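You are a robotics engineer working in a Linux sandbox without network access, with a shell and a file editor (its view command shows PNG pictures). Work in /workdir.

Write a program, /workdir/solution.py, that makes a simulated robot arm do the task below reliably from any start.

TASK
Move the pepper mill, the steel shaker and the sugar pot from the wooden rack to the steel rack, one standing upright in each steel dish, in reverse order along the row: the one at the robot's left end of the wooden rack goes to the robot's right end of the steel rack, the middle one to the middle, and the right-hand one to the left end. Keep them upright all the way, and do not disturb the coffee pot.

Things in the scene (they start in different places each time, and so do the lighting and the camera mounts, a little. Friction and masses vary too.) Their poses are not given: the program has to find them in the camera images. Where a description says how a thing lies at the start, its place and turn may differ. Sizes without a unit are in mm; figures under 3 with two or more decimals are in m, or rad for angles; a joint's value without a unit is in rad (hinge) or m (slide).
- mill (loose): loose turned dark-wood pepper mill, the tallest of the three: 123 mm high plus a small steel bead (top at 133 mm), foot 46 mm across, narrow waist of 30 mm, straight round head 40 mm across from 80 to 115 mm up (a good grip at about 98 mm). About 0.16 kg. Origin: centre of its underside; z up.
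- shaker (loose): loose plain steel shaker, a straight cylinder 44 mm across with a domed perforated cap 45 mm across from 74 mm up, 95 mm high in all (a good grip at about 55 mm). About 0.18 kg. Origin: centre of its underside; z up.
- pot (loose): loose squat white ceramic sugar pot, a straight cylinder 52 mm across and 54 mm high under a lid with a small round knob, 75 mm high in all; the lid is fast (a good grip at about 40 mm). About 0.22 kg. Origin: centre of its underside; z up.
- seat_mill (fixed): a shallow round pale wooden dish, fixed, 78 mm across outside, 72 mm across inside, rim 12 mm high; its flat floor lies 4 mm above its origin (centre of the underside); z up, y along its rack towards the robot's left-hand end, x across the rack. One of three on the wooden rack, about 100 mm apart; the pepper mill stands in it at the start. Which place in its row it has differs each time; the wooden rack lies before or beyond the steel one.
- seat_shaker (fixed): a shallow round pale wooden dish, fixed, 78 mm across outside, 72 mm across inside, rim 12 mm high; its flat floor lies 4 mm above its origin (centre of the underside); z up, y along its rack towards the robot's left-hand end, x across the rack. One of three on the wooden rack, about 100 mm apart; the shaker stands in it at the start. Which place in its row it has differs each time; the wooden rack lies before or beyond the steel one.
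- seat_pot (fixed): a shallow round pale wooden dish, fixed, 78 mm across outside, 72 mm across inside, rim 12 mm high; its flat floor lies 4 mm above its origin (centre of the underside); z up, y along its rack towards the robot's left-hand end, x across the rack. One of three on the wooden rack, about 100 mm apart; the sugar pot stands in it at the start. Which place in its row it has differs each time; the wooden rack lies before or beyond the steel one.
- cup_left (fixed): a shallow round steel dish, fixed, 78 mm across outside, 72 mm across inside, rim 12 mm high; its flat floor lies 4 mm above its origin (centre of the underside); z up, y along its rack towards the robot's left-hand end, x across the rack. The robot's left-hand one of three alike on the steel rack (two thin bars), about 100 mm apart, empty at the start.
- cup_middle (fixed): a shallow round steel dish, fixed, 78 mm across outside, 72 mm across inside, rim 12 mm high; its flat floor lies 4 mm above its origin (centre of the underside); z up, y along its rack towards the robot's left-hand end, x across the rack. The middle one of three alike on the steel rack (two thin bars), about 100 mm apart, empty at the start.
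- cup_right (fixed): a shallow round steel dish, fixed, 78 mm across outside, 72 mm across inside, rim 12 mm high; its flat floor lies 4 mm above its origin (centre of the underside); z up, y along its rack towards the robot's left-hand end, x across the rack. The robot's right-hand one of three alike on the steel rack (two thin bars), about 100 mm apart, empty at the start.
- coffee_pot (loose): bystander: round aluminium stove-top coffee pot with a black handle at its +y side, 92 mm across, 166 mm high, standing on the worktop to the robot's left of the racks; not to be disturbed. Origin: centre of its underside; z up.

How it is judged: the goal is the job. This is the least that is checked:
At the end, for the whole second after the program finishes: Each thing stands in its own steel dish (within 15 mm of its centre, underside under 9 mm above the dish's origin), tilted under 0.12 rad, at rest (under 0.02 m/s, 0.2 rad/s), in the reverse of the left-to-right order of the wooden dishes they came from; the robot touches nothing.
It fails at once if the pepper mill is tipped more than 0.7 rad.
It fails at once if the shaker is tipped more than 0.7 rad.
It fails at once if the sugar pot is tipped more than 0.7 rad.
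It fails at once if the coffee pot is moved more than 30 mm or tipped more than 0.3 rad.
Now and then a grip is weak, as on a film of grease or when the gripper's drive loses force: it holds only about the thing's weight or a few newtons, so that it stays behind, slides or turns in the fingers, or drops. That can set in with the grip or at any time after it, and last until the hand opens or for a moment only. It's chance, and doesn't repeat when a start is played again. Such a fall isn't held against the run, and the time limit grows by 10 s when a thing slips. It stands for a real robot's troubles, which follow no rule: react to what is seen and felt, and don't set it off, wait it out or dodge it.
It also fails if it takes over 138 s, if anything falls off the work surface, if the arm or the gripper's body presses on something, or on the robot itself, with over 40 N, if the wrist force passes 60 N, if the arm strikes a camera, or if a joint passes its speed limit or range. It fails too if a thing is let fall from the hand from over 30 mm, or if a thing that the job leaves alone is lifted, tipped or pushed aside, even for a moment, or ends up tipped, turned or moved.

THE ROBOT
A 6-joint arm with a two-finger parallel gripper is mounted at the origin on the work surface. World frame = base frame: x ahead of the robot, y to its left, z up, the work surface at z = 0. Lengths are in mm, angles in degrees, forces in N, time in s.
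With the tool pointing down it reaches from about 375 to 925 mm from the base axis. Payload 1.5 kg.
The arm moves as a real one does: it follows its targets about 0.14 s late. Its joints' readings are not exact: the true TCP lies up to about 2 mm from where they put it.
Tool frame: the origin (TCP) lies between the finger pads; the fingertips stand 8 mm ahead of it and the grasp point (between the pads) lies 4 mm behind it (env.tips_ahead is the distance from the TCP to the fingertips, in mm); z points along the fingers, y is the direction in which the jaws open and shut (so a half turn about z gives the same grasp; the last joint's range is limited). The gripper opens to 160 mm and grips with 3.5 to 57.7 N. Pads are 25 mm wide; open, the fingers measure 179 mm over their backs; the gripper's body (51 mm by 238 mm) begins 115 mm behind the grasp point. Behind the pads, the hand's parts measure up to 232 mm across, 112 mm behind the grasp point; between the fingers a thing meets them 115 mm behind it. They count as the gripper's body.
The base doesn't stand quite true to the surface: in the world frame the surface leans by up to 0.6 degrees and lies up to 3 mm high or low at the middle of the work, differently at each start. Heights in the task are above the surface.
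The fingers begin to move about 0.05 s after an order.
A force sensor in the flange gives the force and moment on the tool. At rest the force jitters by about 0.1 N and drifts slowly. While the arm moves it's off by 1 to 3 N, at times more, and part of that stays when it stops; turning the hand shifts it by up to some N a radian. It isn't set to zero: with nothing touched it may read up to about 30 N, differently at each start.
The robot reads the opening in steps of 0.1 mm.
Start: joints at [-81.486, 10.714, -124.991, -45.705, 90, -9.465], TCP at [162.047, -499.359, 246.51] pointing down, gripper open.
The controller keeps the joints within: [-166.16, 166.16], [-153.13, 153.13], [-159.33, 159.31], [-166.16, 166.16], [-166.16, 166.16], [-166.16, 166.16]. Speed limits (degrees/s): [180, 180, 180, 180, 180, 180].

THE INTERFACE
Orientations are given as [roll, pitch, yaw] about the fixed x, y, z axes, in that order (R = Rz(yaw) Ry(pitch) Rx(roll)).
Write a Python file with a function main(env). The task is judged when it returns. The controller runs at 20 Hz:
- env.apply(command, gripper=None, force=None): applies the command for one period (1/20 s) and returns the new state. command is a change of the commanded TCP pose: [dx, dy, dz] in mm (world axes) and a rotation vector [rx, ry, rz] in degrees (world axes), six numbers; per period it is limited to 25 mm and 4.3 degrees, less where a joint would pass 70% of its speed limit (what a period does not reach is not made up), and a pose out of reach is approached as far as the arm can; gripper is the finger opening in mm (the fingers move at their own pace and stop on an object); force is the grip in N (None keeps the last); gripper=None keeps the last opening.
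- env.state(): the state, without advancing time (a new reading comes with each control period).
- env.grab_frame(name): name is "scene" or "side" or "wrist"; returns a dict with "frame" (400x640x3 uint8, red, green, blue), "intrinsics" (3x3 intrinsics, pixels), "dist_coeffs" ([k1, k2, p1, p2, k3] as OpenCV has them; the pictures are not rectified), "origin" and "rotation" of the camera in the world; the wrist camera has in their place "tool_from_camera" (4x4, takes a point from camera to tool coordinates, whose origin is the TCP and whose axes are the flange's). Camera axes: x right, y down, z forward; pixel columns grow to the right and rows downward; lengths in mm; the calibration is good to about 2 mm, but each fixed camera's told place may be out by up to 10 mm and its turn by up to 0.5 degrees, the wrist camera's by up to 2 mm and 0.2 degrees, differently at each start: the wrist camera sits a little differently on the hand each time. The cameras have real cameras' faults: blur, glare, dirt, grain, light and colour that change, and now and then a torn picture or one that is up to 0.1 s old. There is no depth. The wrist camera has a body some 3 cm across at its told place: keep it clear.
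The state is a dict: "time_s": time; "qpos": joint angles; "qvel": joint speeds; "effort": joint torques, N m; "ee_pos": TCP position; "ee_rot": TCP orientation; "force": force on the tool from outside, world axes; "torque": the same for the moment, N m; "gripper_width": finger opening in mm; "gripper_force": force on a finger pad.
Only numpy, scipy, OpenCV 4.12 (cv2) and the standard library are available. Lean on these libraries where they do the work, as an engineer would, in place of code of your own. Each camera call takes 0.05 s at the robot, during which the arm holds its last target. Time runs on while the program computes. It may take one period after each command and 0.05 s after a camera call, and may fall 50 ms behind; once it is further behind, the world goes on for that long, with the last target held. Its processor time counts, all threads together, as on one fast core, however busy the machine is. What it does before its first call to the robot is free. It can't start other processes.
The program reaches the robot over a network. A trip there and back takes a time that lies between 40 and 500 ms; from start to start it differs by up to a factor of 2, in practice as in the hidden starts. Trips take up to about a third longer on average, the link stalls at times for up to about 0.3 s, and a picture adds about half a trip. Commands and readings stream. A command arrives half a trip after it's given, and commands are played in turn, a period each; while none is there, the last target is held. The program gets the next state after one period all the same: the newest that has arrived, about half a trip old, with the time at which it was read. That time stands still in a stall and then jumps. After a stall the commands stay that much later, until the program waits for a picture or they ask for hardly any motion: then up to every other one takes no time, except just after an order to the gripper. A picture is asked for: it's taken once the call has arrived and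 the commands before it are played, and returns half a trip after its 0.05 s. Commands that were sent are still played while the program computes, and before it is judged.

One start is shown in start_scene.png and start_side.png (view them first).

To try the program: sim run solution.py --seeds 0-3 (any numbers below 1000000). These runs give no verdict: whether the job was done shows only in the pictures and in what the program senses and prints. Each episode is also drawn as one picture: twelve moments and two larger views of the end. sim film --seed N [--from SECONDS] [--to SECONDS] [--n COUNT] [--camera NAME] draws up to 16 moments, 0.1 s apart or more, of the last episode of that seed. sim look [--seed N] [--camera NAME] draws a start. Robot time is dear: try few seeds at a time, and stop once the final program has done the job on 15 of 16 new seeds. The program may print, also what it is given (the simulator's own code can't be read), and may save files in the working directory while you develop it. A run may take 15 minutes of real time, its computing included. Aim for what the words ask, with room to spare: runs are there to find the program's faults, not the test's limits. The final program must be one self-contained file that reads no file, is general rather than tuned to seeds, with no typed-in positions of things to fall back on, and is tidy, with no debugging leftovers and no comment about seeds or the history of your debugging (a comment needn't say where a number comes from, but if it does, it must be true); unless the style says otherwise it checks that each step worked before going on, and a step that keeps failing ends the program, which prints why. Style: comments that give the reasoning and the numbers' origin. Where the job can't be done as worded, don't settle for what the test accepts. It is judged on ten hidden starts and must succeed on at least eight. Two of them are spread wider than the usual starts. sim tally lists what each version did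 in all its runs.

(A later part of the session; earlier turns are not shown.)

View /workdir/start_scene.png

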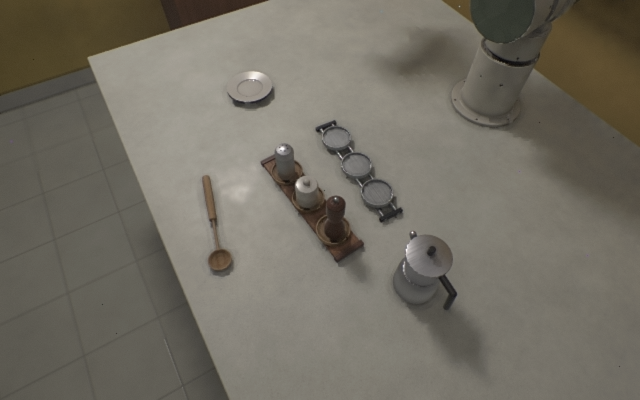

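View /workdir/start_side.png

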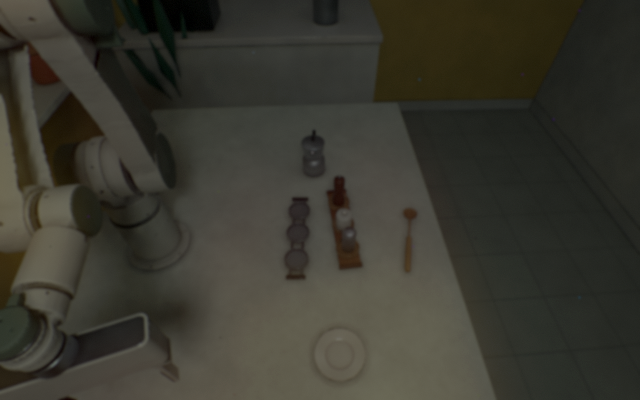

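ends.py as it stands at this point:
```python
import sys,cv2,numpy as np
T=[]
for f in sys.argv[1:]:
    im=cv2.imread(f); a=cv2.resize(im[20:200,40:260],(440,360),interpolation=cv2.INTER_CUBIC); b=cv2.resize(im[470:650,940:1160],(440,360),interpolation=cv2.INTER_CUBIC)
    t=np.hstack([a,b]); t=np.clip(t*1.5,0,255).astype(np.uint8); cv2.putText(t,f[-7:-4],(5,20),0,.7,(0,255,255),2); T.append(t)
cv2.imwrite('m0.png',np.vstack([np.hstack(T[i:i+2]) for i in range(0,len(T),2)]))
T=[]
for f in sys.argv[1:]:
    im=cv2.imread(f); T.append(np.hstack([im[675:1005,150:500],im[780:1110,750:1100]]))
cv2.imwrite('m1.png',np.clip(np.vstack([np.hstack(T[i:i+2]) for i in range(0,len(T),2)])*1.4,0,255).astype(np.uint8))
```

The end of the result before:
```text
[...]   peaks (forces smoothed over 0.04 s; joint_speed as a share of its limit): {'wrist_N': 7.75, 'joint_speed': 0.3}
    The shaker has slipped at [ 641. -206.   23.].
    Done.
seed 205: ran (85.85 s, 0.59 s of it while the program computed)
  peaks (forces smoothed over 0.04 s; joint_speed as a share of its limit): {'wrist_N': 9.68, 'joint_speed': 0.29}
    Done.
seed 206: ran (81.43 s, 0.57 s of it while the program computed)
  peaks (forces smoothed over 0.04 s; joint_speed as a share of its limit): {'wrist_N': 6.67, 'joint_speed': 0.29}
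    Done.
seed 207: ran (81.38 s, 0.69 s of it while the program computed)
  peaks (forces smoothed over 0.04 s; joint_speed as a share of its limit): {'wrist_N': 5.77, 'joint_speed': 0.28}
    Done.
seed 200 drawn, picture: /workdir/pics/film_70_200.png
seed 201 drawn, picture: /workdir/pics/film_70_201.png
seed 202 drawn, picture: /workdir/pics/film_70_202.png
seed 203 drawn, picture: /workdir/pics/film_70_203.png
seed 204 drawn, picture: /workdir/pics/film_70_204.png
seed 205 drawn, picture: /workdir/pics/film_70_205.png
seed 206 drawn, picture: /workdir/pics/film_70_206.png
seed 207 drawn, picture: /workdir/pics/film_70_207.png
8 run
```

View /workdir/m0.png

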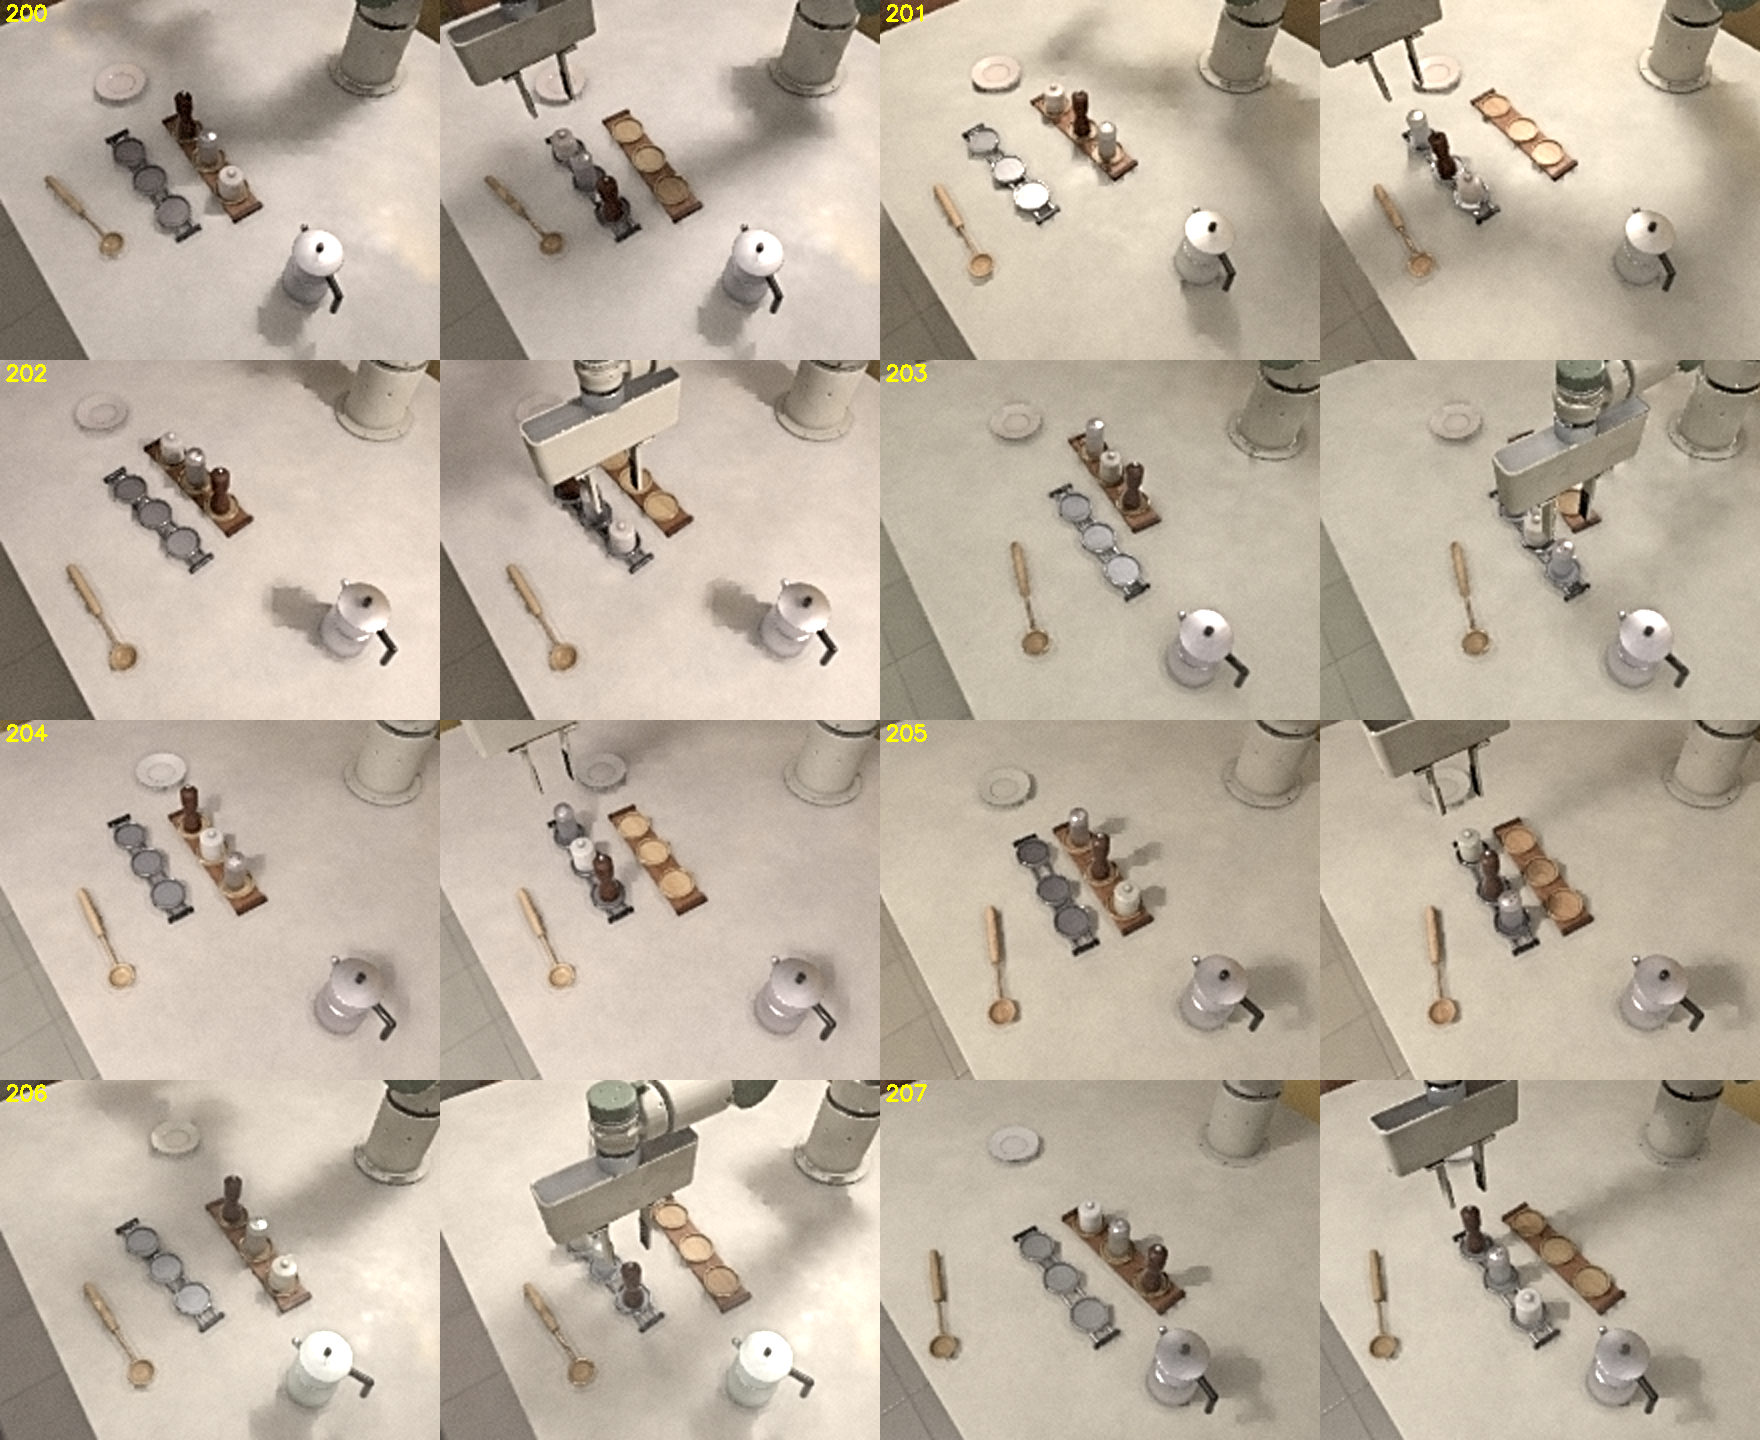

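```bash
cd /workdir; sim film --seed 201 --from 22 --to 44 --n 12 --camera wrist; sim film --seed 204 --from 64 --to 86 --n 12 --camera wrist; sim run solution.py --seeds 208-215 | grep -v -e "printed:" -e "stands in"; python3 ends.py pics/film_*_20[89].png pics/film_*_21[0-5].png
```

View /workdir/m0.png

View /workdir/m1.png

```text
picture: /workdir/pics/part_2_201.png
picture: /workdir/pics/part_3_204.png
seed 208: ran (87.25 s, 0.57 s of it while the program computed)
  peaks (forces smoothed over 0.04 s; joint_speed as a share of its limit): {'wrist_N': 8.27, 'joint_speed': 0.29}
    Done.
seed 209: ran (84.4 s, 0.57 s of it while the program computed)
  peaks (forces smoothed over 0.04 s; joint_speed as a share of its limit): {'wrist_N': 10.96, 'joint_speed': 0.28}
    The grip on the pepper mill is weak.
    Done.
seed 210: ran (103.78 s, 1.25 s of it while the program computed)
  peaks (forces smoothed over 0.04 s; joint_speed as a share of its limit): {'wrist_N': 11.57, 'joint_speed': 0.32}
    The sugar pot has slipped at [587.  -4.  23.].
    The grip on the pepper mill is weak.
    Done.
seed 211: ran (80.19 s, 0.52 s of it while the program computed)
  peaks (forces smoothed over 0.04 s; joint_speed as a share of its limit): {'wrist_N': 8.46, 'joint_speed': 0.29}
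    Done.
seed 212: ran (92.44 s, 0.61 s of it while the program computed)
  peaks (forces smoothed over 0.04 s; joint_speed as a share of its limit): {'wrist_N': 14.66, 'joint_speed': 0.3}
    Done.
seed 213: ran (85.23 s, 0.51 s of it while the program computed)
  peaks (forces smoothed over 0.04 s; joint_speed as a share of its limit): {'wrist_N': 9.76, 'joint_speed': 0.29}
    Done.
seed 214: ran (75.28 s, 0.58 s of it while the program computed)
  peaks (forces smoothed over 0.04 s; joint_speed as a share of its limit): {'wrist_N': 6.84, 'joint_speed': 0.31}
    Done.
seed 215: ran (83.88 s, 0.57 s of it while the program computed)
  peaks (forces smoothed over 0.04 s; joint_speed as a share of its limit): {'wrist_N': 8.6, 'joint_speed': 0.3}
    Done.
seed 208 drawn, picture: /workdir/pics/film_78_208.png
seed 209 drawn, picture: /workdir/pics/film_78_209.png
seed 210 drawn, picture: /workdir/pics/film_78_210.png
seed 211 drawn, picture: /workdir/pics/film_78_211.png
seed 212 drawn, picture: /workdir/pics/film_78_212.png
seed 213 drawn, picture: /workdir/pics/film_78_213.png
seed 214 drawn, picture: /workdir/pics/film_78_214.png
seed 215 drawn, picture: /workdir/pics/film_78_215.png
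8 run
```

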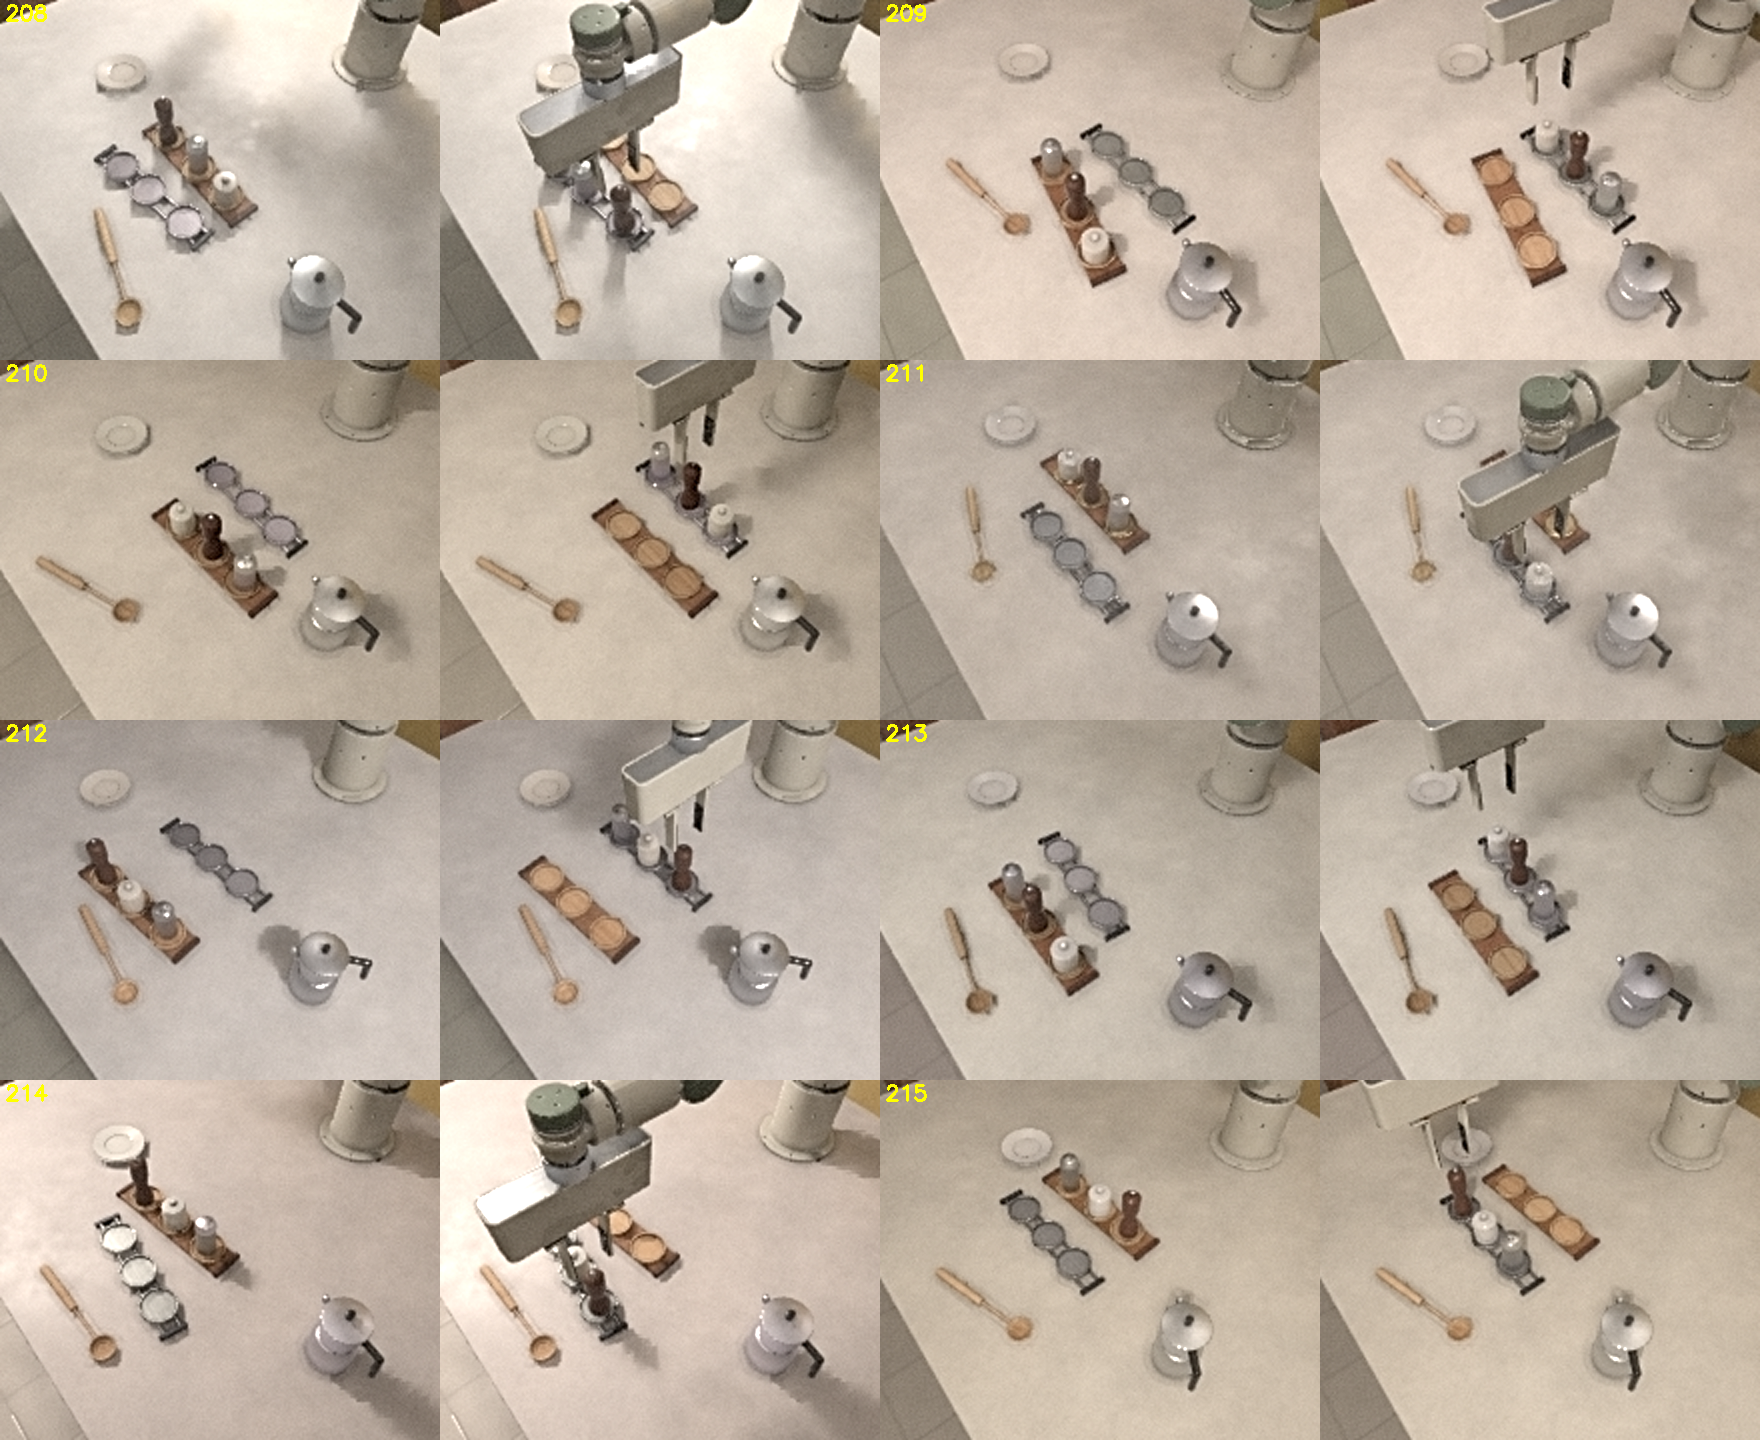

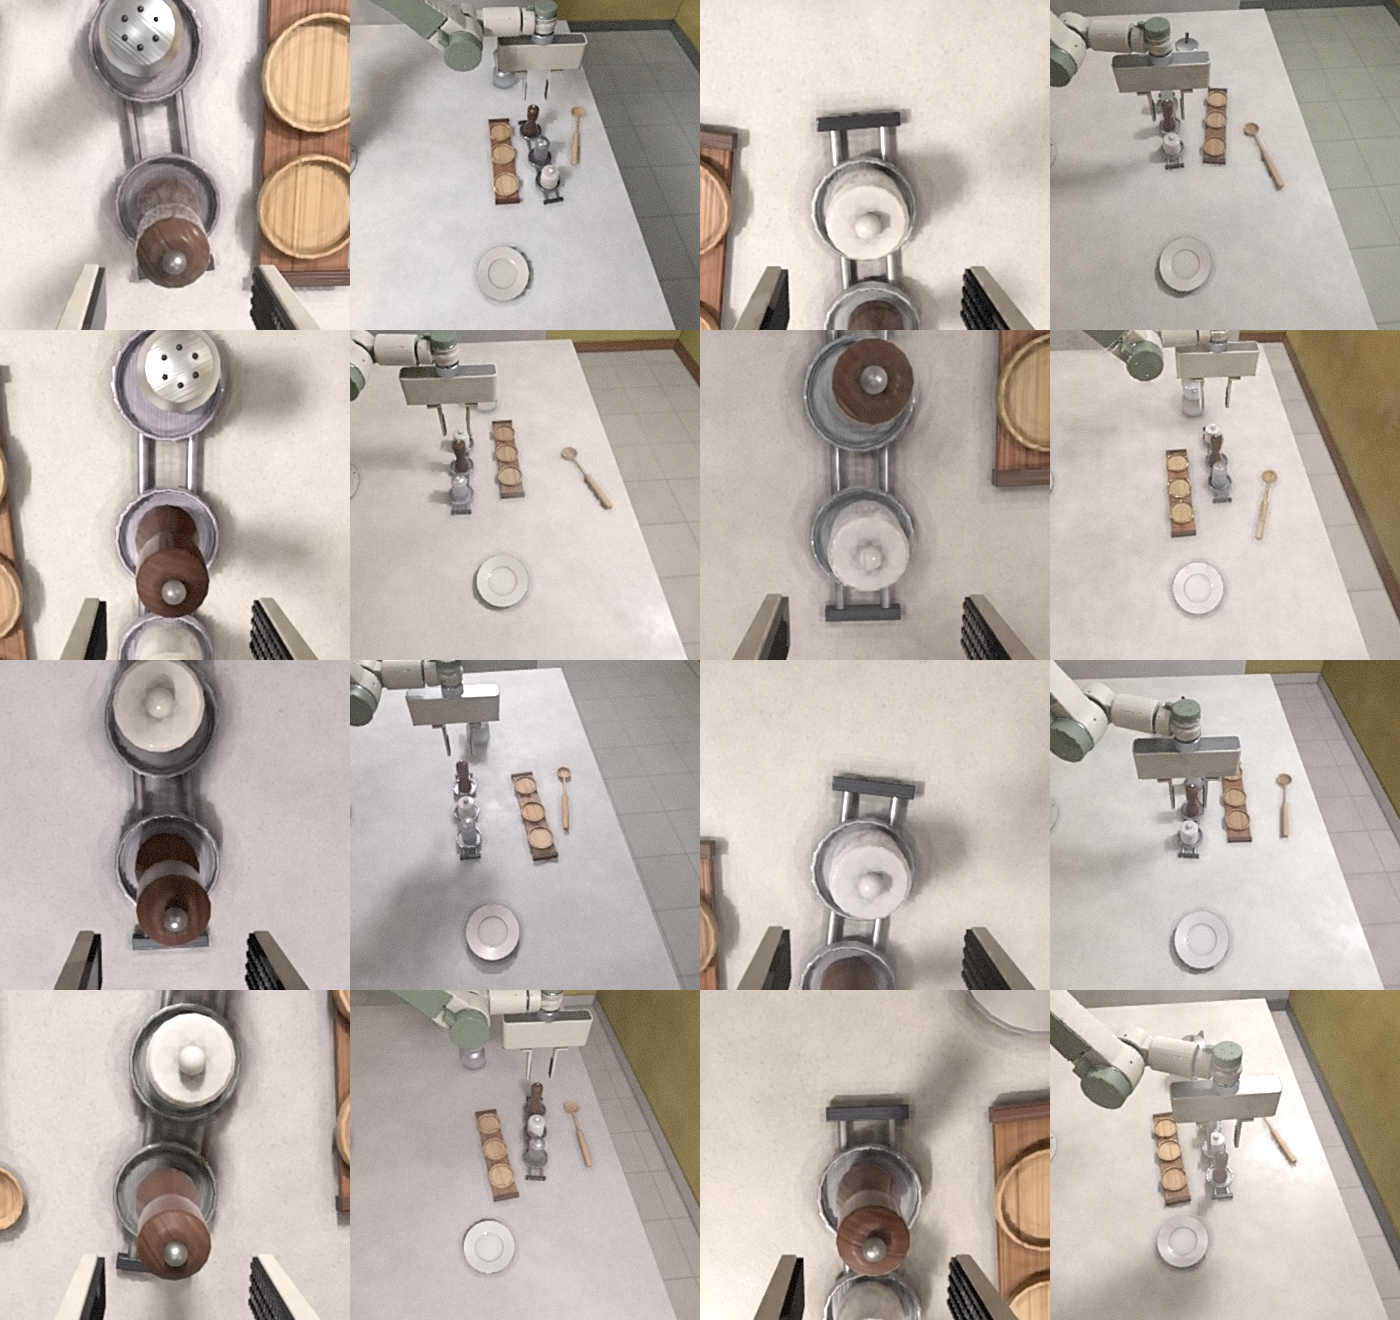

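View /workdir/pics/part_3_204.png

View /workdir/pics/part_2_201.png

```bash
cd /workdir; sim tally | tail -30; grep -n -i -e dbg -e seed -e "open(" solution.py; wc -l solution.py; python3 ends.py pics/film_70_20[0-7].png
```

View /workdir/m1.png

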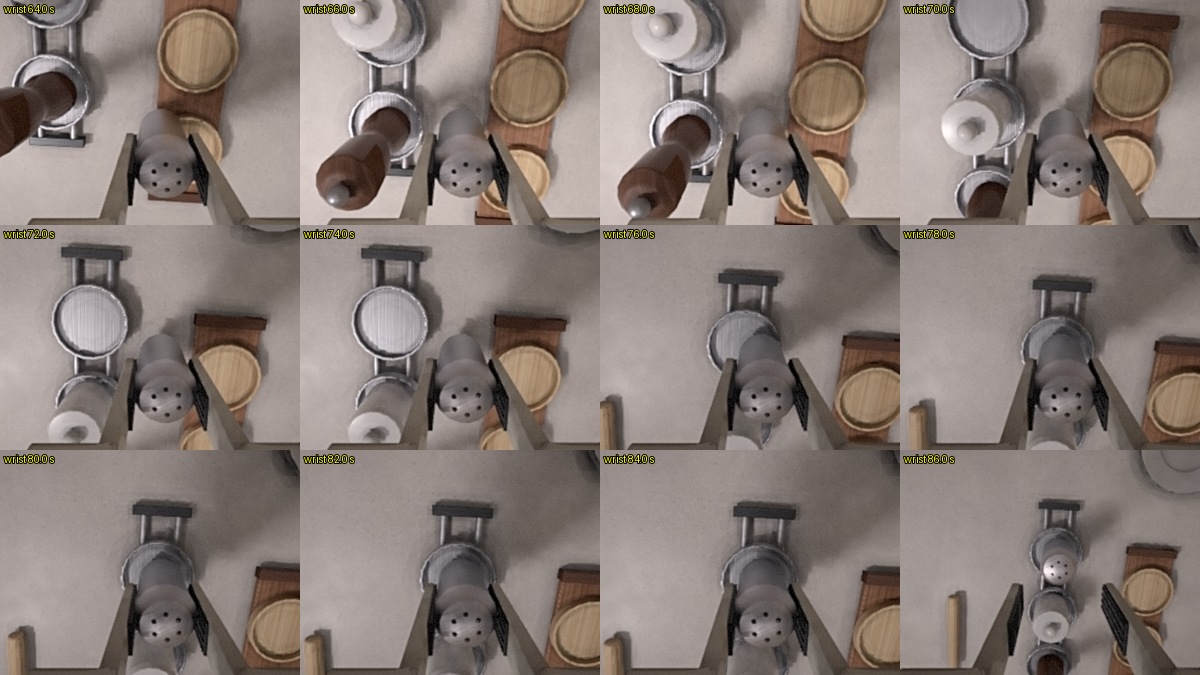

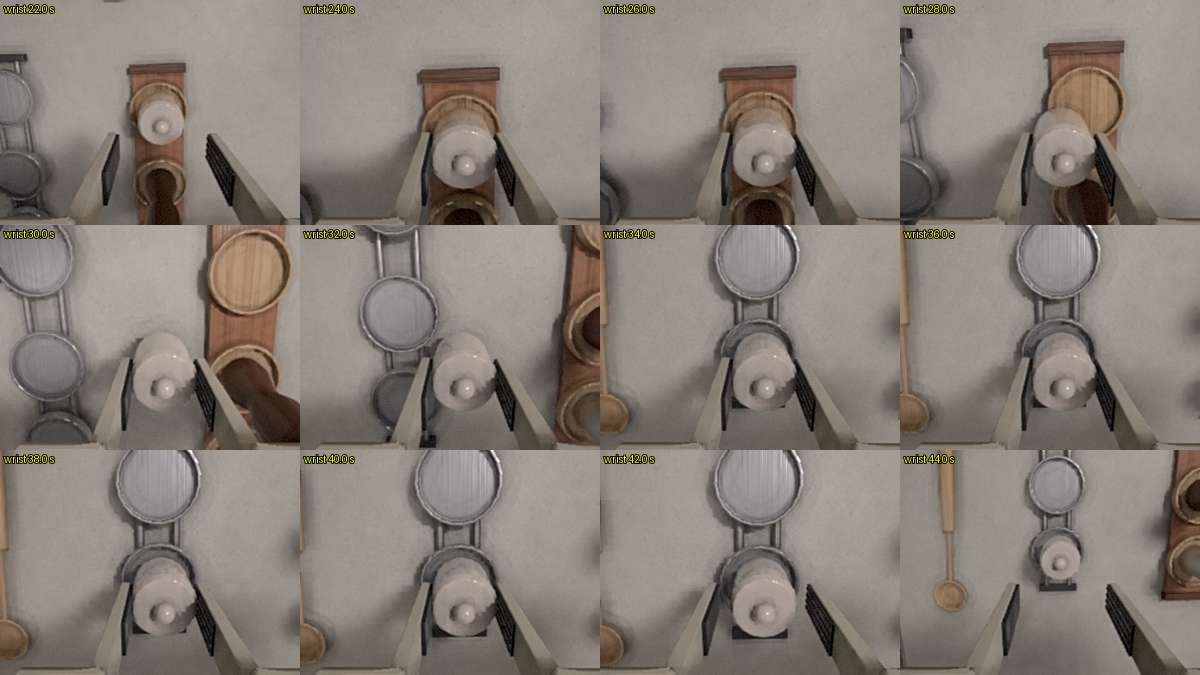

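```text
versions 1-1: 1 runs
version 2, probe.py: 8 runs, on seeds 1-8; peak wrist force 5 N, highest fall 0 mm, largest shift of a thing to be left alone 0 mm
version 3, exp1.py: 1 runs, on seeds 2; peak wrist force 60 N, highest fall 0 mm, largest shift of a thing to be left alone 0 mm
version 4, exp1.py: 1 runs, on seeds 2; peak wrist force 23 N, highest fall 0 mm, largest shift of a thing to be left alone 0 mm
version 5, probe2.py: 24 runs, on seeds 10-33; peak wrist force 0 N, highest fall 0 mm, largest shift of a thing to be left alone 0 mm
version 6, dev.py: 4 runs, on seeds 0-3; peak wrist force 14 N, highest fall 0 mm, largest shift of a thing to be left alone 0 mm
version 7, dev.py: 5 runs, on seeds 4-8; peak wrist force 16 N, highest fall 0 mm, largest shift of a thing to be left alone 0 mm
version 8, dev.py: 4 runs, on seeds 40-43; peak wrist force 16 N, highest fall 0 mm, largest shift of a thing to be left alone 0 mm
version 9, dev.py: 4 runs, on seeds 44-47; peak wrist force 13 N, highest fall 4 mm, largest shift of a thing to be left alone 0 mm
version 10, devh.py: 1 runs, on seeds 45; peak wrist force 10 N, highest fall 0 mm, largest shift of a thing to be left alone 0 mm
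version 11, solution.py: 8 runs, on seeds 100-107; peak wrist force 24 N, highest fall 0 mm, largest shift of a thing to be left alone 0 mm
version 12, dev.py: 1 runs, on seeds 106; peak wrist force 24 N, highest fall 0 mm, largest shift of a thing to be left alone 0 mm
version 13, solution.py as it stands: 16 runs, on seeds 200-215; peak wrist force 15 N, highest fall 0 mm, largest shift of a thing to be left alone 0 mm
790 solution.py
```

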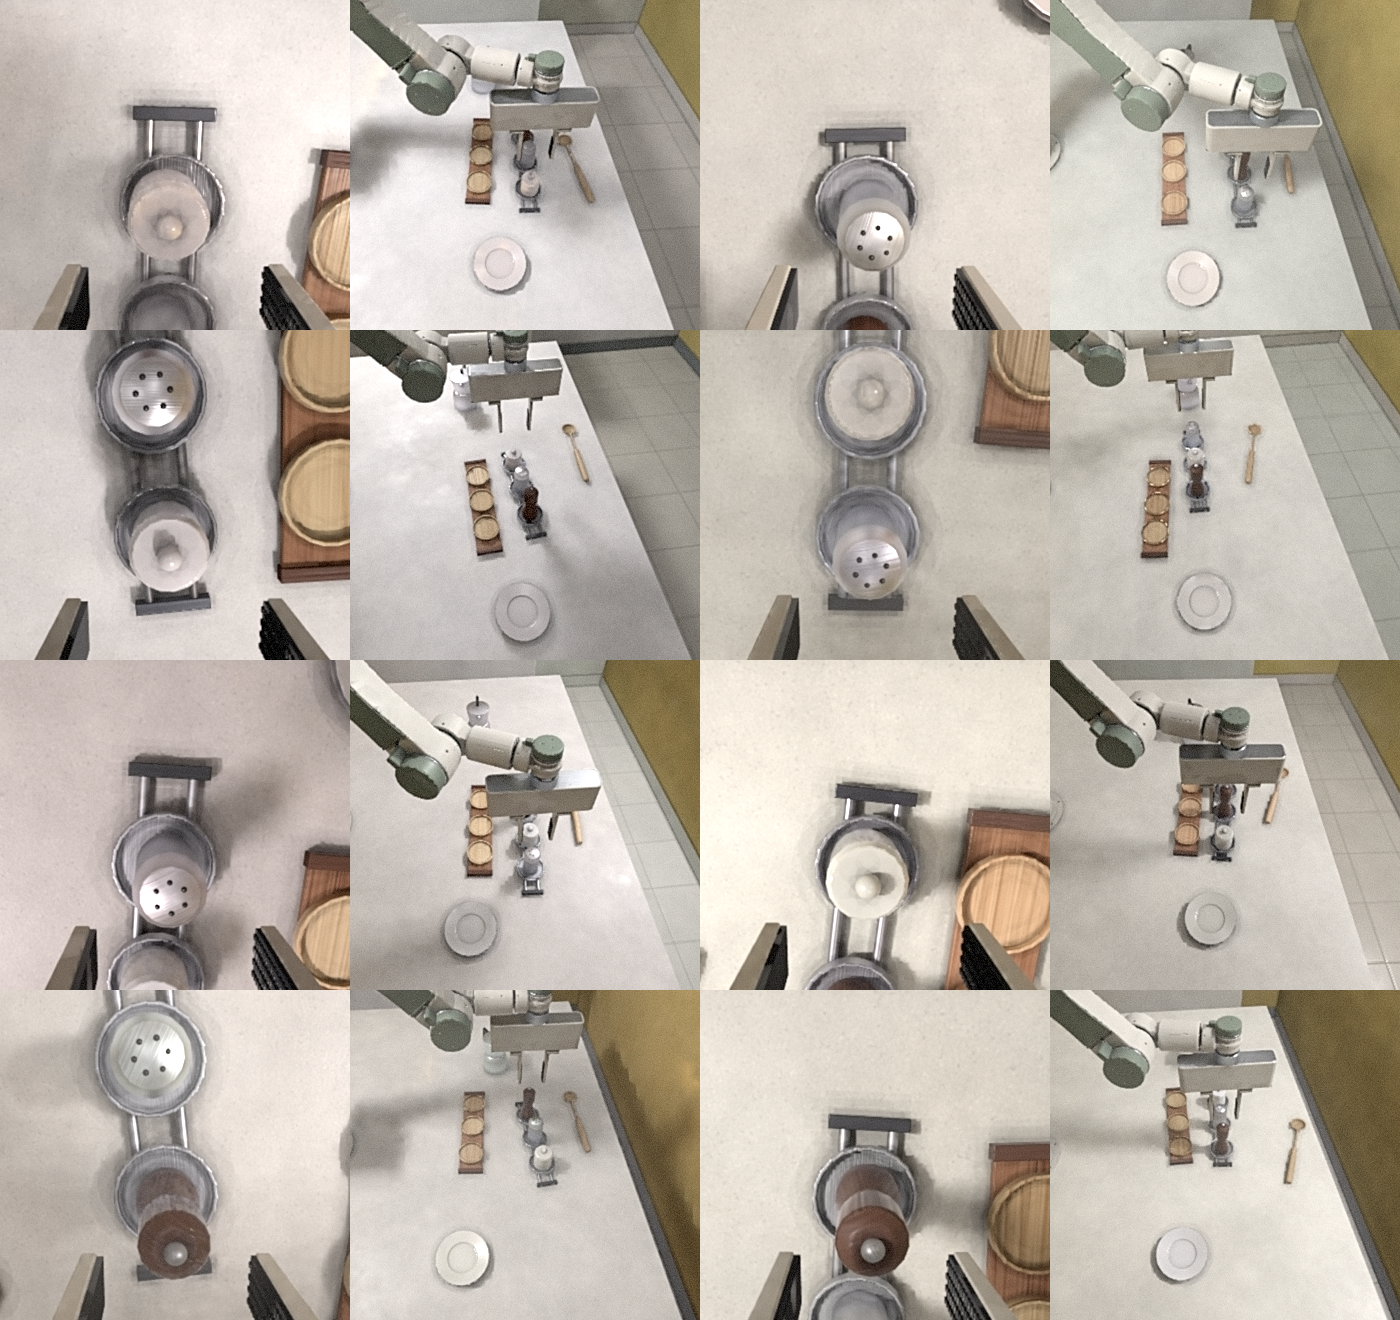

